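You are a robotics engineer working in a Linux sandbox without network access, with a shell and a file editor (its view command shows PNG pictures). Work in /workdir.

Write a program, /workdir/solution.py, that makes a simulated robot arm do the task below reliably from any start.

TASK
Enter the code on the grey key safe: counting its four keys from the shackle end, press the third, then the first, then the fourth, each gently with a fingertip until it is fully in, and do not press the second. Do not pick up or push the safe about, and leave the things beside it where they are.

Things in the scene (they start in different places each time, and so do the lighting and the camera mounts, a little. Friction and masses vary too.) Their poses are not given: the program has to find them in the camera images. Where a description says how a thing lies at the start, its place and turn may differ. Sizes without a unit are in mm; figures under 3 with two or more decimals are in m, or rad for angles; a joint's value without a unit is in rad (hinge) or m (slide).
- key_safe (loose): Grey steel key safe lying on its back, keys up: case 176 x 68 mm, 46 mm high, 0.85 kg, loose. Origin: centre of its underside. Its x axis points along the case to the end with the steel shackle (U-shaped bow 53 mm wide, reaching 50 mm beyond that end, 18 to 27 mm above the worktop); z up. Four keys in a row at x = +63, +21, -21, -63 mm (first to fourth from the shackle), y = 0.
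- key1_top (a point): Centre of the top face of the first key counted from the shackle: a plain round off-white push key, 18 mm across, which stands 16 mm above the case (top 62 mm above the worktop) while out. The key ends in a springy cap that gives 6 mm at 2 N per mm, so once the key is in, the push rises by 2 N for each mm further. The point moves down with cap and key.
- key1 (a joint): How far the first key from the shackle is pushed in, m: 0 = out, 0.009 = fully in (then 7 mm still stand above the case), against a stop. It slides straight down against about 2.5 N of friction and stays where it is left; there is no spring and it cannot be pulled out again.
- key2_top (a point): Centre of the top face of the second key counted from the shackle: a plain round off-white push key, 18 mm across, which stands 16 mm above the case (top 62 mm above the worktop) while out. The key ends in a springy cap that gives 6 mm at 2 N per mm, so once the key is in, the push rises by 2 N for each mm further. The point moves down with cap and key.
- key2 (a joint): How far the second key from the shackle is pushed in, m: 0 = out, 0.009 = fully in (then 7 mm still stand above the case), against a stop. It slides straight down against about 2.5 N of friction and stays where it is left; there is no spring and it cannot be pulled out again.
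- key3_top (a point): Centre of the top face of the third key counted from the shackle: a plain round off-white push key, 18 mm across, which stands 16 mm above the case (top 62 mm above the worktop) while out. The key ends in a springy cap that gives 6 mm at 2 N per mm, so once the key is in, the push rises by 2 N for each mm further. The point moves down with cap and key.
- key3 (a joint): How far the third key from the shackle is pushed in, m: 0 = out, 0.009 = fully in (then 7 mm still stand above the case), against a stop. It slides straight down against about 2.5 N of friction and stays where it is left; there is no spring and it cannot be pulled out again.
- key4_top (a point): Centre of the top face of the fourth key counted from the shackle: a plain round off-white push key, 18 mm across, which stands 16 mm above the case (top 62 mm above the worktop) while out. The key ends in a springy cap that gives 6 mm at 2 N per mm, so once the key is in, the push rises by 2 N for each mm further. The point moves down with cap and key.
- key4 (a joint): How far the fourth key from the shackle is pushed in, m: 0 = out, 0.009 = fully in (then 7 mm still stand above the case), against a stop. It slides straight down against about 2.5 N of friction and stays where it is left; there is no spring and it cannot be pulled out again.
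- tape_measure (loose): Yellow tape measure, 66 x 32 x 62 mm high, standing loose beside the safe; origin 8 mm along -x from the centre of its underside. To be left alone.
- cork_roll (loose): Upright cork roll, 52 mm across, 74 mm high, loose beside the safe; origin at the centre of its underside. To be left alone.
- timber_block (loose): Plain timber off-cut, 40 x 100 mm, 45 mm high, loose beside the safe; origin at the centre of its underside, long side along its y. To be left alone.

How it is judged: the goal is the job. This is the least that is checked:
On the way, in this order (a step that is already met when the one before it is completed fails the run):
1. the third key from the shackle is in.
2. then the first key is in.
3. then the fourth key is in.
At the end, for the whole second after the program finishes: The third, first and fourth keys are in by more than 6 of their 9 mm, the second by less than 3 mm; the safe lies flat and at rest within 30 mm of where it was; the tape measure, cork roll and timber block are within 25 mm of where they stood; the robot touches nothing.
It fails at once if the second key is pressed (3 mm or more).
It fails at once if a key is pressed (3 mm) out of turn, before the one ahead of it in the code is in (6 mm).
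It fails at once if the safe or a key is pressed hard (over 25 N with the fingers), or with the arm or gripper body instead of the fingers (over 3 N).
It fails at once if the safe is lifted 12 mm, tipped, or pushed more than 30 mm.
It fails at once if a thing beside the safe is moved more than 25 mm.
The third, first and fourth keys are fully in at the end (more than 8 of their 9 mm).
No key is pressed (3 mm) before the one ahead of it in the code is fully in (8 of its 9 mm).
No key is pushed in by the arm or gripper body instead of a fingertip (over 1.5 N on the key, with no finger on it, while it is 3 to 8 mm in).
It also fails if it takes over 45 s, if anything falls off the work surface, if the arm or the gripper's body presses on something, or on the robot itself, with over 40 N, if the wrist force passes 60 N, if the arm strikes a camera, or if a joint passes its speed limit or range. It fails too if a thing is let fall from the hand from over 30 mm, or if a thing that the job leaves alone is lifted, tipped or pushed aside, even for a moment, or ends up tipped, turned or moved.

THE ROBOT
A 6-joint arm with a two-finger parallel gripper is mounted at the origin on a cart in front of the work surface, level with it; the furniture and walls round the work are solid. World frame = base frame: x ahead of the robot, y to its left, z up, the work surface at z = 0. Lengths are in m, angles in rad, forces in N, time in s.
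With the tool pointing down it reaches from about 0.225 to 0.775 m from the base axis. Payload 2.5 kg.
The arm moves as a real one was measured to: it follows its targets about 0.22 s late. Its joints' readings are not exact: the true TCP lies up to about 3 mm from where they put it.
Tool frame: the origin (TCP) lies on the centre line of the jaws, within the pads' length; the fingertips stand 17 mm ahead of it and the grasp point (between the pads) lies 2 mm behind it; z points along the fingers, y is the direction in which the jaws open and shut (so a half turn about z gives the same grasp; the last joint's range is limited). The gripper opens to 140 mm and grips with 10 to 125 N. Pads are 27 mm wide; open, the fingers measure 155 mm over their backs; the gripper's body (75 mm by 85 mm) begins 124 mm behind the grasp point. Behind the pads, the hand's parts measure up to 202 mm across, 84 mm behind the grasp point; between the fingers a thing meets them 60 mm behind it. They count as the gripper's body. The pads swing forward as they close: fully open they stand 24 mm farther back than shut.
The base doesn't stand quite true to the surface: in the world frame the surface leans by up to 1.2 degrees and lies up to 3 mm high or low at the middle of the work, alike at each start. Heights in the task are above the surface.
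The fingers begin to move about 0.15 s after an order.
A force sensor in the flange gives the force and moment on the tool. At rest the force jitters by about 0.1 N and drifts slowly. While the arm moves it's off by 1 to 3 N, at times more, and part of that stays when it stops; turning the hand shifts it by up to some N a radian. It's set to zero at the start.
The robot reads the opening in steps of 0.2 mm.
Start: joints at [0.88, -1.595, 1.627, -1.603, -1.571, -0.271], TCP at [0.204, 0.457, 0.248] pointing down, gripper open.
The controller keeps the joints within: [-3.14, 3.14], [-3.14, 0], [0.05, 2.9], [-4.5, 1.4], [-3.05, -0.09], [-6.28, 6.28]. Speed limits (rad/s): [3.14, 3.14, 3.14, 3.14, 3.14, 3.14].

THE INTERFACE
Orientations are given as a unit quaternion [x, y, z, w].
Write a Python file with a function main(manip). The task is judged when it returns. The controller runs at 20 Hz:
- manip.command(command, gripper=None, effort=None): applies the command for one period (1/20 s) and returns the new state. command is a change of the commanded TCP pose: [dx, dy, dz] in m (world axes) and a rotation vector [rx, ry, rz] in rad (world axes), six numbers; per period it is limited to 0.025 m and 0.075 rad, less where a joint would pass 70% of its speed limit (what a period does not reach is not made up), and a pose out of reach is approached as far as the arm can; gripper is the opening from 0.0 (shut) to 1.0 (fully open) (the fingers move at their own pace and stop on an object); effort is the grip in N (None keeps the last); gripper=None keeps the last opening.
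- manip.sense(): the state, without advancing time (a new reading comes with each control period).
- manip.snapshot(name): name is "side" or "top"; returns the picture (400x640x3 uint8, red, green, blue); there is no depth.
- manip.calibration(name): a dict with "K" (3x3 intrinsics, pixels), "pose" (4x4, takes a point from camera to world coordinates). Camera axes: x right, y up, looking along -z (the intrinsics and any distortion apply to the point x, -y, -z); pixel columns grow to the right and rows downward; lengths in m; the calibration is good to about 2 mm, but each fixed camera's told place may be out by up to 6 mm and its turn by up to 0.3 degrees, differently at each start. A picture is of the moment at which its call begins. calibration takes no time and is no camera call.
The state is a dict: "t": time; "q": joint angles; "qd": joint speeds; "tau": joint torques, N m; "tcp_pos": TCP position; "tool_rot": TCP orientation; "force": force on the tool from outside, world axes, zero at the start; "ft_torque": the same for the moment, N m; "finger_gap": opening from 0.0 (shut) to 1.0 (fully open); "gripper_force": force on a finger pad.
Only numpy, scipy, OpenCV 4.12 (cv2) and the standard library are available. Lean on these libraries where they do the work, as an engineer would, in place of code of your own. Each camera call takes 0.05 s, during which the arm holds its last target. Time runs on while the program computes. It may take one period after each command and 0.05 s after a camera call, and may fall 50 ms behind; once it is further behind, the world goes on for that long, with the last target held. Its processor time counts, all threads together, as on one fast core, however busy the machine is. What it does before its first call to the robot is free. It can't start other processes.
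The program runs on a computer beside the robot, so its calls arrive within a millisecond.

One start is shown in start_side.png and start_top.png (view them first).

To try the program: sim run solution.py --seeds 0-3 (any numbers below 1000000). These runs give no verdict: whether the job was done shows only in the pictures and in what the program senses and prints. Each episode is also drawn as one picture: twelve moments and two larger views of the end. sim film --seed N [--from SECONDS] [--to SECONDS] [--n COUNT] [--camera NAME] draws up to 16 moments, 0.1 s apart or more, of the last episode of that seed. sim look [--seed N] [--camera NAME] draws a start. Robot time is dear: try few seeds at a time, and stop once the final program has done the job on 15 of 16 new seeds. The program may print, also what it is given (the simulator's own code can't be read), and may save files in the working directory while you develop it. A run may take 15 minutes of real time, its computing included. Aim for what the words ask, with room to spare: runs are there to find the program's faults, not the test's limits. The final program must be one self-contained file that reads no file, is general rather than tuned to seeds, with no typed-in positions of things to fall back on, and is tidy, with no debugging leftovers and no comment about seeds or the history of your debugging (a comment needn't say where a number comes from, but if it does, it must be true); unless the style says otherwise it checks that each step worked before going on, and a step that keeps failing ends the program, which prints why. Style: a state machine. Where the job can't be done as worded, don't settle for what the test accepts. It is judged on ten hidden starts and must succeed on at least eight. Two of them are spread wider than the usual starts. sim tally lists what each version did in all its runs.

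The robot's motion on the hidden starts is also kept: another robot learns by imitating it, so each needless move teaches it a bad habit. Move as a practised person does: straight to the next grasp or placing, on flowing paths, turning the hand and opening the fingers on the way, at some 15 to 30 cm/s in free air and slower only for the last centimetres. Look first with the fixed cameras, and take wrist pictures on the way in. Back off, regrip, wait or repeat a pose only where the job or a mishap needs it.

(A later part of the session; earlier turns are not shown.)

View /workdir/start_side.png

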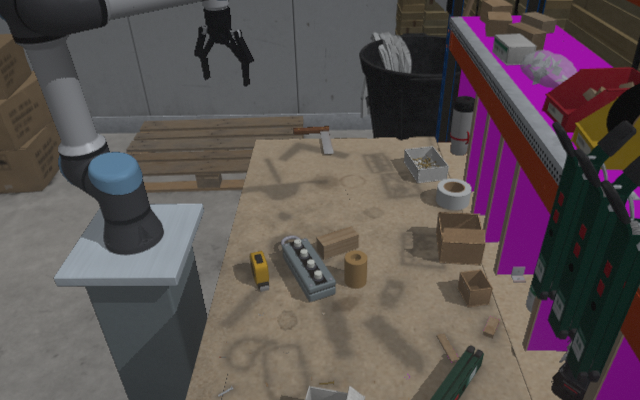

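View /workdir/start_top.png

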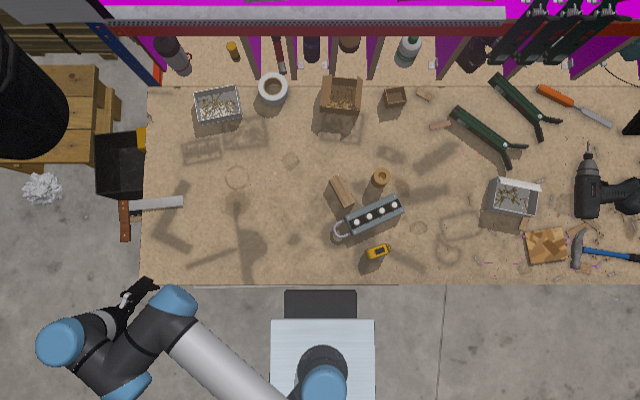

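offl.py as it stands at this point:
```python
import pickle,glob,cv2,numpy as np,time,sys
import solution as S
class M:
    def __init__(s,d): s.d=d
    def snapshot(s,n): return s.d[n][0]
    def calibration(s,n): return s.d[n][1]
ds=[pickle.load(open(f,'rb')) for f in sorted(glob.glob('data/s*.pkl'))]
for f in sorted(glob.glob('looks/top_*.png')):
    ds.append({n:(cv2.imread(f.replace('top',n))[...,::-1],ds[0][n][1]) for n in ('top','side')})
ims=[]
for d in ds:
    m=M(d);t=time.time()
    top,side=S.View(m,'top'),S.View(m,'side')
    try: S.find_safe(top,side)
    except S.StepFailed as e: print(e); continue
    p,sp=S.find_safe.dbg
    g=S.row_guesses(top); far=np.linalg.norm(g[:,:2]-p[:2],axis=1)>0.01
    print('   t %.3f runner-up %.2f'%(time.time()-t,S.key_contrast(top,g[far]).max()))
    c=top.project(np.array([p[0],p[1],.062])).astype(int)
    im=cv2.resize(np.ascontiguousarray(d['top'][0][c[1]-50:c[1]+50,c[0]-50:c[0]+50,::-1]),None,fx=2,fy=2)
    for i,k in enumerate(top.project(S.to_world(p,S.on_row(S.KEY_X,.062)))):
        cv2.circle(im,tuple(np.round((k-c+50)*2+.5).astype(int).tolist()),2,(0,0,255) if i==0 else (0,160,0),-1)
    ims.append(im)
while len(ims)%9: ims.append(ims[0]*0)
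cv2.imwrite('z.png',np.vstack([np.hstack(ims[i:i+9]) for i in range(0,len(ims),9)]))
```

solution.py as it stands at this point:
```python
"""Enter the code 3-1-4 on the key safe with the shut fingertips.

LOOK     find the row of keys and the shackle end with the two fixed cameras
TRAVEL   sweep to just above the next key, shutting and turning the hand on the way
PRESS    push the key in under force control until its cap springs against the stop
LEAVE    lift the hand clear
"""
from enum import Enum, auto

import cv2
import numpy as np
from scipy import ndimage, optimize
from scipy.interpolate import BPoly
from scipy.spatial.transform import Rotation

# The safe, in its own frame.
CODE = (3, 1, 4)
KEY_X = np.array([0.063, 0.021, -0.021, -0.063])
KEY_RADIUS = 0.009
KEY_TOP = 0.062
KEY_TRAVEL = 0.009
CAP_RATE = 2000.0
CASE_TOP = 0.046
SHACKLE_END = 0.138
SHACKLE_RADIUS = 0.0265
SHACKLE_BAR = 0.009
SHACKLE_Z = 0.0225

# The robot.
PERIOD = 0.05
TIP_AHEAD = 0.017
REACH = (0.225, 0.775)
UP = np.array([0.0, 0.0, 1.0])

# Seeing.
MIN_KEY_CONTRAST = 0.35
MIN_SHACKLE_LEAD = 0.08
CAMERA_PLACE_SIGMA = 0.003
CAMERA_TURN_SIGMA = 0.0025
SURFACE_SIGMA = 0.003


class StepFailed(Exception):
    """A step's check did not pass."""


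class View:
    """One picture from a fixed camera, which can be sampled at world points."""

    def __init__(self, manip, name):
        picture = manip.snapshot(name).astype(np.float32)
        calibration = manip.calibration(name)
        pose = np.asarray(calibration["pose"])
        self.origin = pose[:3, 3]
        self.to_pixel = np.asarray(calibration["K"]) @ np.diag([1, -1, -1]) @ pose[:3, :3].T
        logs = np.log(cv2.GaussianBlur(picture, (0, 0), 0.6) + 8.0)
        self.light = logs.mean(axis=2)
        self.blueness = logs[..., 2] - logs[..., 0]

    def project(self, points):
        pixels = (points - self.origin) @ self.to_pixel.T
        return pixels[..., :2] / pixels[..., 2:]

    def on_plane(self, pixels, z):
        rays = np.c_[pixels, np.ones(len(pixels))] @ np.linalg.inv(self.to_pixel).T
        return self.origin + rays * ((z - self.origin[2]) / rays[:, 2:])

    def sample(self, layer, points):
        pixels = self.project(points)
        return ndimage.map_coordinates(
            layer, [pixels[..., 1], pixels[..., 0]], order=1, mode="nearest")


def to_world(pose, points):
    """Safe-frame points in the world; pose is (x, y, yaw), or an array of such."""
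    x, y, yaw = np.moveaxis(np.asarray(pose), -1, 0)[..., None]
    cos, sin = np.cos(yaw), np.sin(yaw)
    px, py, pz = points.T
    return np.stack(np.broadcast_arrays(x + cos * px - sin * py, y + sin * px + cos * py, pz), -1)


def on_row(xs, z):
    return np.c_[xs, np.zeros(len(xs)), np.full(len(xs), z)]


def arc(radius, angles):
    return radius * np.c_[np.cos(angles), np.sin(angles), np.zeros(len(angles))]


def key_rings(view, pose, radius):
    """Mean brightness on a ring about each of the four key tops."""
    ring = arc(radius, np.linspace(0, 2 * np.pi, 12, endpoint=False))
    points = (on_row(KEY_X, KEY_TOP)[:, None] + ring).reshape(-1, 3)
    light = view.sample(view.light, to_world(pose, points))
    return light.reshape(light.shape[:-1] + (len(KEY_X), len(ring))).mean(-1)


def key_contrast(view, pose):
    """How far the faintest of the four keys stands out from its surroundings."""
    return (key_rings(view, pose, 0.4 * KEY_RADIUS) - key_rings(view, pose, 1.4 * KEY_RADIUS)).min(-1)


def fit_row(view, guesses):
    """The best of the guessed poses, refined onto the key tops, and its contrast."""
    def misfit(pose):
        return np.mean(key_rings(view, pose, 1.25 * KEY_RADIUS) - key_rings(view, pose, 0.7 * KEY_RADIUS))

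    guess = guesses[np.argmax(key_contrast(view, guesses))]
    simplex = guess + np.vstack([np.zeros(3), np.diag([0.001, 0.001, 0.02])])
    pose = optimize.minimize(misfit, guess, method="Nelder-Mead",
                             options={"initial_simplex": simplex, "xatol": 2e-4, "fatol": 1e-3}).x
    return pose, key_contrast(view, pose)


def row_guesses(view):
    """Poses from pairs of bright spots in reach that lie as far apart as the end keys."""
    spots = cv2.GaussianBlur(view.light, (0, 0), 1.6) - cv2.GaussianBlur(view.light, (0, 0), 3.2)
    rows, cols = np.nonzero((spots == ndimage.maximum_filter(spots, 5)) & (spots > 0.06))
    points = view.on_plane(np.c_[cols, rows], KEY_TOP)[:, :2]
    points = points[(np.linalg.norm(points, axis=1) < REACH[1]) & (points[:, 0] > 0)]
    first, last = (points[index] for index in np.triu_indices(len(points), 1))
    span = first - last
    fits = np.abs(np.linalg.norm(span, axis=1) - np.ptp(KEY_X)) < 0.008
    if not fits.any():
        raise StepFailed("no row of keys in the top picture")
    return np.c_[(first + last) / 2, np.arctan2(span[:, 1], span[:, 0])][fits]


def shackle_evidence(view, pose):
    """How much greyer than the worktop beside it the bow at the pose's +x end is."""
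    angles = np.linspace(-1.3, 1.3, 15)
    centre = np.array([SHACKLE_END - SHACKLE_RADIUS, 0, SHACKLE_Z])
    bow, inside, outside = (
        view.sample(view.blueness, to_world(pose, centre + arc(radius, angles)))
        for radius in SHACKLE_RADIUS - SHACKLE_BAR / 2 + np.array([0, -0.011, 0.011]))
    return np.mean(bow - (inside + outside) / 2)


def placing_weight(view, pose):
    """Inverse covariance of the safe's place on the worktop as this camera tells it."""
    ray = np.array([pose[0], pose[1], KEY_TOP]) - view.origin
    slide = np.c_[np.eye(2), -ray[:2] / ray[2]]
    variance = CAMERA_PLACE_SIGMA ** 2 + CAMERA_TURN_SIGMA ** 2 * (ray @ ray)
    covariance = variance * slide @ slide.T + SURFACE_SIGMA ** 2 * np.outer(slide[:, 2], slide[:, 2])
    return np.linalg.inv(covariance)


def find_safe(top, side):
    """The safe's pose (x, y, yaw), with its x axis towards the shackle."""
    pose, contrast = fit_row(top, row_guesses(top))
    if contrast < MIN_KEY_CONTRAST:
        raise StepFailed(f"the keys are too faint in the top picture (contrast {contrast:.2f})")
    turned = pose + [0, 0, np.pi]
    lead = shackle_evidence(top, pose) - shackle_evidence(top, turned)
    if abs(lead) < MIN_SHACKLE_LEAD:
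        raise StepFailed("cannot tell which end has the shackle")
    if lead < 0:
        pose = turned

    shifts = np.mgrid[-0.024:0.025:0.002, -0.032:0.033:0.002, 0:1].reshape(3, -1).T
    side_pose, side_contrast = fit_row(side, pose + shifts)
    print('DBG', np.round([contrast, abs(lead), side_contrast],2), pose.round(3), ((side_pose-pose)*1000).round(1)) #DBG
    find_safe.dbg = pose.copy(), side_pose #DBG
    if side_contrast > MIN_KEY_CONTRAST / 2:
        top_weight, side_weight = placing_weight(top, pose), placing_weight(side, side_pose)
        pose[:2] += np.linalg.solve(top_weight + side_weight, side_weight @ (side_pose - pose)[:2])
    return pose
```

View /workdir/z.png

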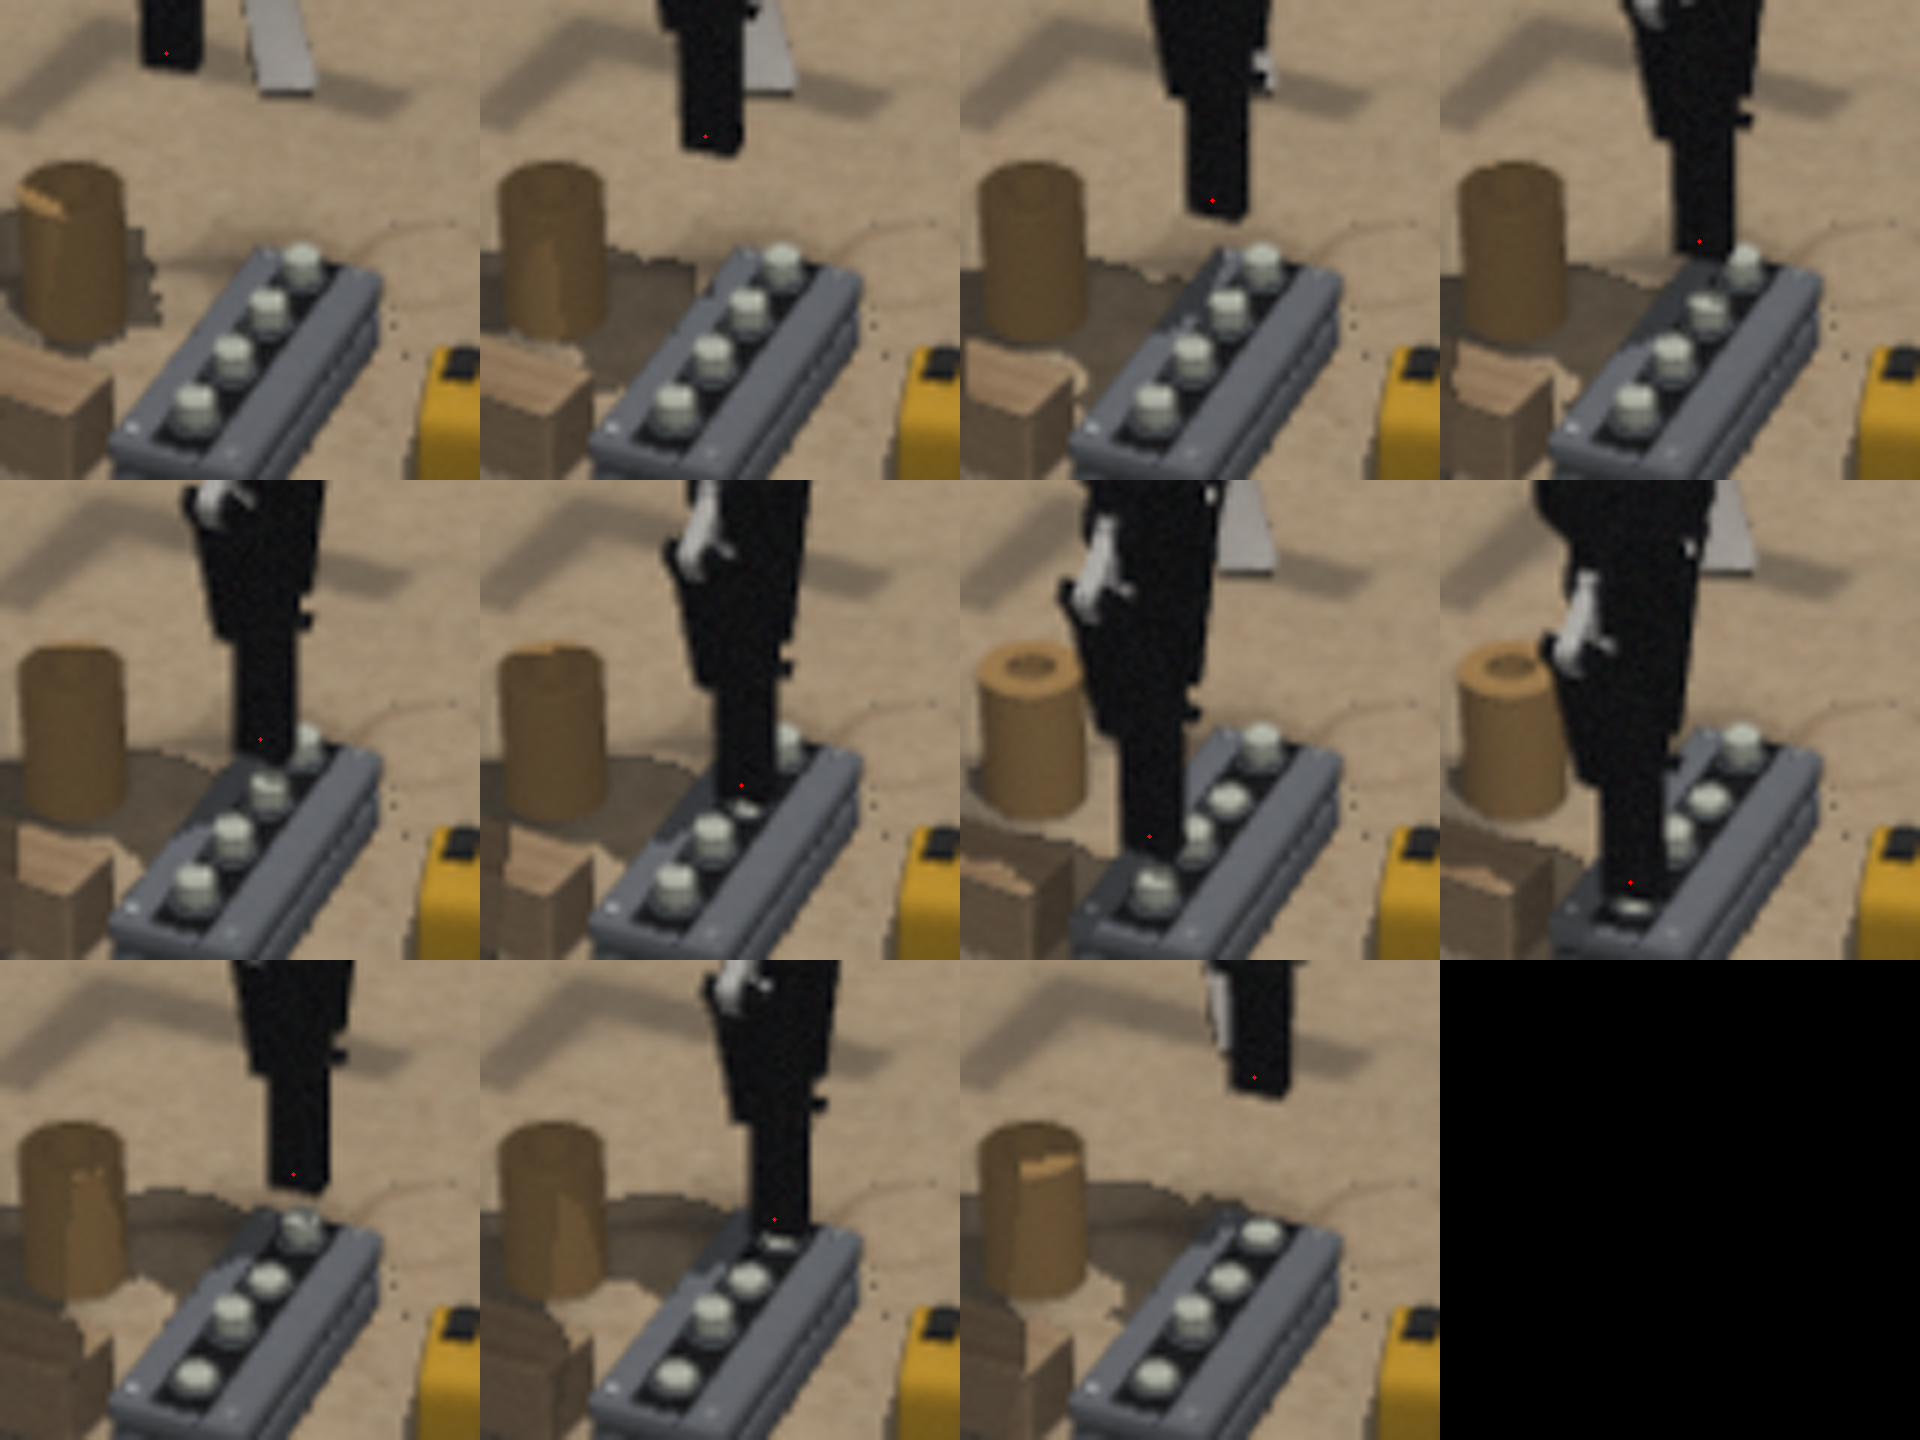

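```bash
cd /workdir; cat > solution.py <<'E'
"""Enter the code 3-1-4 on the key safe with the shut fingertips.

LOOK      find the row of keys and the shackle end with the two fixed cameras
APPROACH  sweep to above the next key, shutting and turning the hand on the way
SIGHT     on the way down, see the fingertips in the side camera to cancel its error
PRESS     push the key in under force control until its cap springs against the stop
HOP       arc over to the next key
LEAVE     lift the hand clear
RECOVER   after a failed step, clear the cameras' view for another look
"""
from enum import Enum, auto

import cv2
import numpy as np
from scipy import ndimage, optimize
from scipy.interpolate import BPoly
from scipy.spatial.transform import Rotation

# The safe, in its own frame (m, N).
CODE = (3, 1, 4)
KEY_X = np.array([0.063, 0.021, -0.021, -0.063])
KEY_RADIUS = 0.009
KEY_TOP = 0.062
KEY_TRAVEL = 0.009
CAP_RATE = 2000.0
CASE_TOP = 0.046
CASE_HALF_WIDTH = 0.034
SHACKLE_END = 0.138
SHACKLE_RADIUS = 0.0265
SHACKLE_BAR = 0.009
SHACKLE_Z = 0.0225

# The robot. The shut fingertips form one block, TIP_SIZE along the tool's x and y.
PERIOD = 0.05
REACH = 0.775
TIP_AHEAD = 0.017
TIP_SIZE = np.array([0.027, 0.015])
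GRIP = 30.0
UP = np.array([0.0, 0.0, 1.0])

# Seeing. Key and shackle thresholds are differences of log brightness.
MIN_KEY_CONTRAST = 0.35
MIN_SIDE_KEY_CONTRAST = 0.12
MIN_SHACKLE_LEAD = 0.08
MIN_TIP_EDGE = 12.0         # grey levels
TIP_SEARCH = 6.0            # pixels
CAMERA_SIGMA = 0.005        # error of a line of sight at the work, as calibrated
SIGHTED_SIGMA = 0.0015      # the same once the fingertips have been sighted
HEIGHT_SIGMA = 0.003        # error of the keys' height before one has been touched
TOUCHED_SIGMA = 0.001

# Moving.
CRUISE_SPEED = 0.28
SIGHT_SPEED = 0.12
CREEP_SPEED = 0.02
ACCELERATION = 0.5
BRAKING = 0.35
TURN_SPEED = 1.2
SIGHT_HEIGHT = 0.040        # heights of the fingertips over the key tops
FIRST_HOVER = 0.010
HOVER = 0.005
HOP_HEIGHT = 0.024
CLEAR_HEIGHT = 0.060

# Pressing.
TOUCH_FORCE = 1.2
SEATED_FORCE = 7.5
AIM_FORCE = 10.0
SPRING_SPAN = 0.002         # the last stretch of a press, over which the cap must be felt
SPRING_RISE = (2.5, 6.5)
MISS_DEPTH = 0.011
PRESS_TIME = 4.0
MAX_FAILURES = 3


class StepFailed(Exception):
    """A step's check did not pass."""


# ---------------------------------------------------------------- seeing

class View:
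    """One picture from a fixed camera, which can be sampled at world points."""

    def __init__(self, manip, name):
        picture = cv2.GaussianBlur(manip.snapshot(name).astype(np.float32), (0, 0), 0.6) + 8.0
        calibration = manip.calibration(name)
        pose = np.asarray(calibration["pose"])
        self.origin = pose[:3, 3]
        self.to_pixel = np.asarray(calibration["K"]) @ np.diag([1, -1, -1]) @ pose[:3, :3].T
        self.grey = cv2.cvtColor(picture, cv2.COLOR_RGB2GRAY)
        self.log_grey = np.log(self.grey)
        self.blueness = np.log(picture[..., 2] / picture[..., 0])

    def project(self, points):
        pixels = (points - self.origin) @ self.to_pixel.T
        return pixels[..., :2] / pixels[..., 2:]

    def on_plane(self, pixels, z):
        rays = np.insert(pixels, 2, 1.0, axis=-1) @ np.linalg.inv(self.to_pixel).T
        return self.origin + rays * (z - self.origin[2]) / rays[..., 2:]

    def sample(self, layer, points):
        return sample_pixels(layer, self.project(points))


def sample_pixels(layer, pixels):
    return ndimage.map_coordinates(layer, [pixels[..., 1], pixels[..., 0]], order=1, mode="nearest")


def to_world(pose, points):
    """Points of the safe's frame in the world; pose is (x, y, yaw) or an array of such."""
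    x, y, yaw = np.moveaxis(np.asarray(pose), -1, 0)[..., None]
    cos, sin = np.cos(yaw), np.sin(yaw)
    px, py, pz = points.T
    return np.stack(np.broadcast_arrays(x + cos * px - sin * py, y + sin * px + cos * py, pz), -1)


def key_tops(pressed=()):
    """The four key tops in the safe's frame, with the numbered keys pushed in."""
    is_in = np.isin(np.arange(1, len(KEY_X) + 1), pressed)
    return np.c_[KEY_X, np.zeros(len(KEY_X)), KEY_TOP - KEY_TRAVEL * is_in]


def arc(radius, angles):
    return radius * np.c_[np.cos(angles), np.sin(angles), np.zeros(len(angles))]


def key_contrast(view, poses, keys):
    """For each pose, how far the faintest key stands out from its surroundings."""
    angles = np.linspace(0, 2 * np.pi, 12, endpoint=False)
    centres = to_world(poses, keys)[..., None, :]
    face, around = (view.sample(view.log_grey, centres + arc(share * KEY_RADIUS, angles)).mean(-1)
                    for share in (0.4, 1.4))
    return (face - around).min(-1)


def fit_rims(view, guess, keys, angles):
    """Refine a pose so that the keys' rims, at these world bearings, lie on bright-to-dark edges."""
    def misfit(pose):
        centres = to_world(pose, keys)[:, None]
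        inside, outside = (view.sample(view.grey, centres + arc(share * KEY_RADIUS, angles))
                           for share in (0.75, 1.25))
        return np.mean(outside - inside)

    simplex = guess + np.vstack([np.zeros(3), np.diag([0.001, 0.001, 0.02])])
    return optimize.minimize(misfit, guess, method="Nelder-Mead",
                             options={"initial_simplex": simplex, "xatol": 2e-4, "fatol": 0.1}).x


def row_guesses(view):
    """Poses from pairs of bright spots within reach that lie as far apart as the end keys."""
    spots = cv2.GaussianBlur(view.log_grey, (0, 0), 1.6) - cv2.GaussianBlur(view.log_grey, (0, 0), 3.2)
    rows, cols = np.nonzero((spots == ndimage.maximum_filter(spots, 5)) & (spots > 0.06))
    points = view.on_plane(np.c_[cols, rows].astype(float), KEY_TOP)[:, :2]
    points = points[(np.linalg.norm(points, axis=1) < REACH + np.ptp(KEY_X) / 2) & (points[:, 0] > 0)]
    first, last = (points[index] for index in np.triu_indices(len(points), 1))
    span = first - last
    fits = np.abs(np.linalg.norm(span, axis=1) - np.ptp(KEY_X)) < 0.008
    return np.c_[(first + last) / 2, np.arctan2(span[:, 1], span[:, 0])][fits]


def has_case(view, poses):
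    """For each pose, whether the grey case lies on both sides of the row, all along it."""
    flanks = np.array([[x, side * 0.7 * CASE_HALF_WIDTH, CASE_TOP] for x in KEY_X for side in (-1, 1)])
    beyond = flanks * [1, 2, 0]
    case, worktop = (view.sample(view.blueness, to_world(poses, points)) for points in (flanks, beyond))
    return case.min(-1) > np.median(worktop, axis=-1) + MIN_SHACKLE_LEAD


def shackle_evidence(view, pose):
    """How much greyer than the worktop beside it a bow at the pose's +x end is."""
    angles = np.linspace(-1.3, 1.3, 15)
    centre = np.array([SHACKLE_END - SHACKLE_RADIUS, 0, SHACKLE_Z])
    bow, inside, outside = (
        view.sample(view.blueness, to_world(pose, centre + arc(radius, angles)))
        for radius in SHACKLE_RADIUS + SHACKLE_BAR * np.array([-0.5, -1.7, 0.7]))
    return np.mean(bow - (inside + outside) / 2)


def find_from_top(view, keys):
    """The safe's pose (x, y, yaw) in the top picture, with its x axis towards the shackle."""
    guesses = row_guesses(view)
    guesses = guesses[has_case(view, guesses)]
    contrast = key_contrast(view, guesses, keys)
    if not np.any(contrast > MIN_KEY_CONTRAST):
        raise StepFailed("no row of four keys on a grey case in the top picture")
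    pose = guesses[np.argmax(contrast)]
    turned = pose + [0, 0, np.pi]
    lead = shackle_evidence(view, pose) - shackle_evidence(view, turned)
    if abs(lead) < MIN_SHACKLE_LEAD:
        raise StepFailed("cannot tell which end of the safe has the shackle")
    return fit_rims(view, pose if lead > 0 else turned, keys, np.linspace(0, 2 * np.pi, 16, endpoint=False))


def find_from_side(view, near, keys):
    """The safe's pose in the side picture, close to the given one; None if it is not seen."""
    guesses = near + np.mgrid[-0.024:0.025:0.002, -0.030:0.031:0.002, 0:1].reshape(3, -1).T
    contrast = key_contrast(view, guesses, keys)
    if contrast.max() < MIN_SIDE_KEY_CONTRAST:
        return None
    # Only the far half of a rim is a clean edge: the near half runs into the key's flank.
    away = np.arctan2(near[1] - view.origin[1], near[0] - view.origin[0])
    return fit_rims(view, guesses[np.argmax(contrast)], keys, away + np.linspace(-1.7, 1.7, 11))


def find_tip_shift(view, tip, rotation):
    """Pixels from where the dark fingertips should appear to where they do; None if not seen."""
    signs = np.array([[-1, -1], [-1, 1], [1, 1], [1, -1]])
    corners = tip + rotation.apply(np.c_[signs * TIP_SIZE / 2, np.zeros(4)])
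    pixels = view.project(corners)
    left, right, lowest = np.argmin(pixels[:, 0]), np.argmax(pixels[:, 0]), np.argmax(pixels[:, 1])
    heights = np.linspace(0.004, 0.018, 6)[:, None] * UP
    outline = pixels[[left, lowest, right]]
    columns = np.linspace(outline[0, 0] + 1, outline[2, 0] - 1, 6)
    edges = np.array([view.project(corners[left] + heights),
                      view.project(corners[right] + heights),
                      np.c_[columns, np.interp(columns, *outline.T)]])
    outward = 0.8 * np.array([[-1, 0], [1, 0], [0, 1]])[:, None]

    steps = np.arange(-TIP_SEARCH, TIP_SEARCH + 0.1, 0.25)
    shifts = np.stack(np.meshgrid(steps, steps), -1).reshape(-1, 2)
    shifted = edges + shifts[:, None, None]
    strength = (sample_pixels(view.grey, shifted + outward)
                - sample_pixels(view.grey, shifted - outward)).mean(-1)
    best = np.argmax(np.prod(np.maximum(strength, 0), axis=1))
    if strength[best].min() < MIN_TIP_EDGE or np.abs(shifts[best]).max() >= TIP_SEARCH:
        return None
    return shifts[best]


class Bearing:
    """One camera's line of sight to the middle of the row of keys."""

    def __init__(self, view, pose):
        self.view = view
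        self.pixel = view.project(np.array([pose[0], pose[1], KEY_TOP]))
        self.sigma = CAMERA_SIGMA


class Safe:
    """Where the keys are, from the cameras' bearings and what is known of their height."""

    def __init__(self, top, side, pressed):
        keys = key_tops(pressed)
        top_pose = find_from_top(top, keys)
        side_pose = find_from_side(side, top_pose, keys)
        self.yaw = top_pose[2]
        self.top = Bearing(top, top_pose)
        self.side = None if side_pose is None else Bearing(side, side_pose)
        self.height, self.height_sigma = KEY_TOP, HEIGHT_SIGMA

    def key(self, number):
        """The top of this key while it is out, by weighted least squares."""
        weight = np.outer(UP, UP) / self.height_sigma ** 2
        moment = weight @ (self.height * UP)
        for bearing in filter(None, (self.top, self.side)):
            ray = bearing.view.on_plane(bearing.pixel, KEY_TOP) - bearing.view.origin
            across = (np.eye(3) - np.outer(ray, ray) / (ray @ ray)) / bearing.sigma ** 2
            weight = weight + across
            moment = moment + across @ bearing.view.origin
        x, y, _ = np.linalg.solve(weight, moment)
        return to_world((x, y, self.yaw), np.array([[KEY_X[number - 1], 0, self.height]]))[0]


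# ---------------------------------------------------------------- moving

class Hand:
    """Moves the shut fingertips, keeping account of the commanded place."""

    def __init__(self, manip):
        self.manip = manip
        self.state = manip.sense()
        self.target = self.tip

    @property
    def rotation(self):
        return Rotation.from_quat(self.state["tool_rot"])

    @property
    def tip(self):
        return self.state["tcp_pos"] + self.rotation.apply([0, 0, TIP_AHEAD])

    @property
    def push(self):
        return self.state["force"][2]

    def turn_to(self, yaw):
        """The smallest turn that sets the jaws' axis along this bearing, either way round."""
        axis = self.rotation.apply([0, 1, 0])
        return (yaw - np.arctan2(axis[1], axis[0]) + np.pi / 2) % np.pi - np.pi / 2

    def step(self, target, turn=0.0):
        self.state = self.manip.command(np.r_[target - self.target, 0, 0, turn], gripper=0.0, effort=GRIP)
        self.target = target

    def sweep(self, controls, start_speed=CREEP_SPEED, end_speed=CREEP_SPEED, turn=0.0):
        """Follow the Bezier curve from the present target over these control points."""
        points = BPoly(np.array([self.target, *controls])[:, None], [0, 1])(np.linspace(0, 1, 200))
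        along = np.r_[0, np.cumsum(np.linalg.norm(np.diff(points, axis=0), axis=1))]
        speed = np.sqrt(np.minimum(start_speed ** 2 + 2 * ACCELERATION * along,
                                   end_speed ** 2 + 2 * BRAKING * (along[-1] - along)))
        speed = np.minimum(speed, CRUISE_SPEED)
        times = np.r_[0, np.cumsum(np.diff(along) * 2 / (speed[1:] + speed[:-1]))]
        count = int(np.ceil(max(times[-1], 1.5 * abs(turn) / TURN_SPEED) / PERIOD))
        shares = np.linspace(0, 1, count + 1)
        turns = np.diff(turn * shares ** 2 * (3 - 2 * shares))
        for share, part in zip(shares[1:], turns):
            self.step(np.array([np.interp(share * times[-1], times, axis) for axis in points.T]), part)

    def arrive(self, tolerance=0.003):
        """Let the lagging arm catch up with its target."""
        for _ in range(int(1.0 / PERIOD)):
            if np.linalg.norm(self.tip - self.target) < tolerance:
                return
            self.step(self.target)
        raise StepFailed("the hand did not reach its target")

    def press(self, key):
        """Push in the key below the hand; returns the height its top had while it was out."""
        hover = self.target[2]
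        free, heights, forces = [self.push], [], []
        for _ in range(int(PRESS_TIME / PERIOD)):
            height = self.tip[2]
            if height > hover:
                free.append(self.push)
            elif np.linalg.norm((self.tip - key)[:2]) > KEY_RADIUS / 2:
                raise StepFailed("the fingertips are not over the key")
            force = self.push - np.median(free[-5:])
            heights.append(height)
            forces.append(force)

            if force > SEATED_FORCE:
                rise = force - np.interp(-(height + SPRING_SPAN), np.maximum.accumulate(-np.array(heights)), forces)
                if rise > SPRING_RISE[1]:
                    raise StepFailed("the fingertips met something rigid instead of a key's cap")
                if rise > SPRING_RISE[0]:
                    return height + force / CAP_RATE + KEY_TRAVEL
            if max(forces) < TOUCH_FORCE and height < key[2] - MISS_DEPTH:
                raise StepFailed("no key was felt under the fingertips")

            # The target leads only by what the cap can take up at AIM_FORCE, so the lag cannot overshoot.
            goal = height - (AIM_FORCE - max(force, 0.0)) / CAP_RATE
            self.step(np.r_[key[:2], min(goal, hover)])
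        raise StepFailed("the key did not come up against its stop")


# ---------------------------------------------------------------- the job

class State(Enum):
    LOOK = auto()
    APPROACH = auto()
    SIGHT = auto()
    PRESS = auto()
    HOP = auto()
    LEAVE = auto()
    RECOVER = auto()
    DONE = auto()
    FAILED = auto()


class Job:
    """The state machine: each handler does one step, checks it and names the next state."""

    def __init__(self, manip):
        self.manip = manip
        self.hand = Hand(manip)
        self.lookout = self.hand.tip
        self.safe = None
        self.pressed = []

    def next_key(self):
        return self.safe.key(CODE[len(self.pressed)])

    def look(self):
        self.safe = Safe(View(self.manip, "top"), View(self.manip, "side"), self.pressed)
        if max(np.linalg.norm(self.safe.key(number)[:2]) for number in CODE) > REACH:
            raise StepFailed("the keys are out of reach")
        return State.APPROACH

    def approach(self):
        start, end = self.hand.target, self.next_key() + SIGHT_HEIGHT * UP
        self.hand.sweep([start + (end - start) * [0.5, 0.5, 0.1], end + 0.07 * UP, end + 0.035 * UP, end],
                        end_speed=SIGHT_SPEED, turn=self.hand.turn_to(self.safe.yaw))
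        if self.hand.state["finger_gap"] > 0.02:
            raise StepFailed("the fingers did not shut")
        return State.SIGHT

    def sight(self):
        shift = find_tip_shift(View(self.manip, "side"), self.hand.tip, self.hand.rotation)
        if shift is None or self.safe.side is None:
            print("No side sighting of fingertips and keys: going by the calibration alone.")
        else:
            self.safe.side.pixel -= shift
            self.safe.side.sigma = SIGHTED_SIGMA
        end = self.next_key() + FIRST_HOVER * UP
        third = (SIGHT_HEIGHT - FIRST_HOVER) / 3 * UP
        self.hand.sweep([self.hand.target - third, end + third, end], start_speed=SIGHT_SPEED)
        return State.PRESS

    def press(self):
        number, key = CODE[len(self.pressed)], self.next_key()
        height = self.hand.press(key)
        if abs(height - key[2]) > FIRST_HOVER:
            raise StepFailed(f"key {number} stopped at the wrong height")
        print(f"Key {number} is in.")
        self.safe.height, self.safe.height_sigma = height, TOUCHED_SIGMA
        self.pressed.append(number)
        return State.HOP if len(self.pressed) < len(CODE) else State.LEAVE

    def hop(self):
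        key = self.next_key()
        over_here = np.r_[self.hand.target[:2], key[2] + HOP_HEIGHT]
        over_there = key + HOP_HEIGHT * UP
        self.hand.sweep([over_here, over_here, over_there, over_there, key + HOVER * UP])
        return State.PRESS

    def leave(self):
        self.hand.sweep([np.r_[self.hand.target[:2], self.safe.height + CLEAR_HEIGHT]])
        self.hand.arrive()
        return State.DONE

    def recover(self):
        if np.linalg.norm(self.hand.target - self.lookout) > 0.001:
            above = np.r_[self.hand.target[:2], self.lookout[2]]
            self.hand.sweep([above, above, self.lookout])
            self.hand.arrive()
        return State.LOOK if len(self.pressed) < len(CODE) else State.DONE

    def run(self):
        handlers = {State.LOOK: self.look, State.APPROACH: self.approach, State.SIGHT: self.sight,
                    State.PRESS: self.press, State.HOP: self.hop, State.LEAVE: self.leave,
                    State.RECOVER: self.recover}
        state, failures = State.LOOK, 0
        while state in handlers:
            try:
                state = handlers[state]()
            except StepFailed as reason:
                failures += 1
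                print(f"{state.name} failed: {reason}.")
                state = State.RECOVER if failures < MAX_FAILURES else State.FAILED
        if state is State.DONE:
            print("The code is entered.")
        else:
            self.hand.sweep([self.hand.target + CLEAR_HEIGHT * UP])
            print(f"Giving up after {failures} failed steps; keys pressed: {self.pressed}.")


def main(manip):
    Job(manip).run()
E
cat > offl.py <<'E'
import pickle,glob,cv2,numpy as np,time,sys
import solution as S
from scipy.spatial.transform import Rotation as R
np.set_printoptions(precision=2,suppress=True,linewidth=150)
class M:
    def __init__(s,d): s.d=d
    def snapshot(s,n): return s.d[n][0]
    def calibration(s,n): return s.d[n][1]
ds=[pickle.load(open(f,'rb')) for f in sorted(glob.glob('data/s*.pkl'))]
for f in sorted(glob.glob('looks/top_*.png')):
    ds.append({n:(cv2.imread(f.replace('top',n))[...,::-1],ds[0][n][1]) for n in ('top',)})
K=S.key_tops()
for i,d in enumerate(ds):
    top=S.View(M(d),'top'); p=S.find_from_top(top,K)
    g=S.row_guesses(top); far=np.linalg.norm(g[:,:2]-p[:2],axis=1)>0.01; c=S.has_case(top,g)
    print(p, 'con %.2f'%S.key_contrast(top,p,K), 'others',S.key_contrast(top,g[far&c],K).max(initial=-9), 'true kept',(c&~far).sum(), (S.find_from_side(S.View(M(d),'side'),p,K)-p)*1000 if i<2 else '')
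r=pickle.load(open('data/r002.pkl','rb'))
for s,im in r['pics']:
    t=time.time(); v=S.View(M({'side':(im,r['side'][1])}),'side'); rot=R.from_quat(s['tool_rot'])
    sh=S.find_tip_shift(v,s['tcp_pos']+rot.apply([0,0,.017]),rot); print(s['tcp_pos']*1000,sh,time.time()-t)
sf=S.Safe(S.View(M(r),'top'),S.View(M(r),'side'),[])
print(sf.key(3)*1000, S.to_world(r['pose'],K)[2]*1000)
E
python3 offl.py
```

```text
[ 0.47 -0.01  4.23] con 1.14 others 0.12264013 true kept 1 [-5.69  0.92  1.79]
[0.5  0.13 4.33] con 1.19 others -9.0 true kept 1 [  7.65 -15.35  -2.96]
[0.61 0.07 0.24] con 0.80 others -9.0 true kept 1 
[ 0.62 -0.06  0.55] con 1.03 others -9.0 true kept 1 
[0.54 0.05 1.5 ] con 1.04 others -9.0 true kept 1 
[0.61 0.01 0.43] con 1.03 others -0.117601395 true kept 1 
[0.67 0.1  4.34] con 1.13 others -9.0 true kept 1 
[ 0.61  0.25 -0.58] con 0.89 others -9.0 true kept 1 
[ 0.62 -0.15  3.25] con 1.21 others 0.06820965 true kept 1 
[0.66 0.11 4.05] con 1.04 others 0.21336222 true kept 1 
[0.63 0.06 2.77] con 1.18 others 0.27276516 true kept 1 
[ 0.52  0.16 -0.72] con 1.02 others -9.0 true kept 1 
[0.55 0.04 0.46] con 1.36 others 0.2100172 true kept 1 
[ 0.53 -0.02  0.91] con 1.13 others -9.0 true kept 1 
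[0.58 0.18 0.88] con 1.23 others 0.03056097 true kept 1 
[ 0.52 -0.04  3.07] con 0.81 others -9.0 true kept 1 
[ 0.51 -0.16  1.26] con 0.88 others -9.0 true kept 1 
[0.54 0.17 0.75] con 0.98 others 0.111337185 true kept 1 
[0.58 0.1  4.33] con 0.81 others -0.11291981 true kept 1 
[ 0.54 -0.25  1.54] con 1.31 others 0.07917786 true kept 1 
[0.61 0.18 1.33] con 1.07 others -9.0 true kept 1 
[0.52 0.24 4.5 ] con 0.91 others 0.3342166 true kept 1 
[ 0.57 -0.   -1.17] con 0.86 others -9.0 true kept 1 
[ 0.6  -0.17  1.5 ] con 1.01 others -9.0 true kept 1 
[ 0.5  -0.17 -1.31] con 0.91 others -9.0 true kept 1 
[ 0.64 -0.16  2.64] con 1.28 others 0.053998947 true kept 1 
[464.56 195.61 177.46] [1.25 1.5 ] 0.007993698120117188
[492.07 167.   150.23] [1.25 1.5 ] 0.006380319595336914
[504.25 154.24 123.59] [0.75 1.5 ] 0.006613492965698242
[507.17 151.04 103.64] [0.75 1.25] 0.005656003952026367
[507.55 150.56  93.65] [0.75 2.25] 0.005694150924682617
[507.74 150.46  68.28] [0.5  0.75] 0.005672454833984375
[476.38  73.02  93.91] [0.75 2.  ] 0.005295753479003906
[476.37  72.5   68.86] [0.5  0.75] 0.005412578582763672
[523.07 189.04  93.86] [0.75 1.5 ] 0.005102634429931641
[523.43 189.43  68.11] [0.75 1.  ] 0.0053234100341796875
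[523.36 189.51 146.69] [0.75 1.75] 0.005143642425537109
[507.29 150.26  62.  ] [507.59 150.53  62.  ]
```

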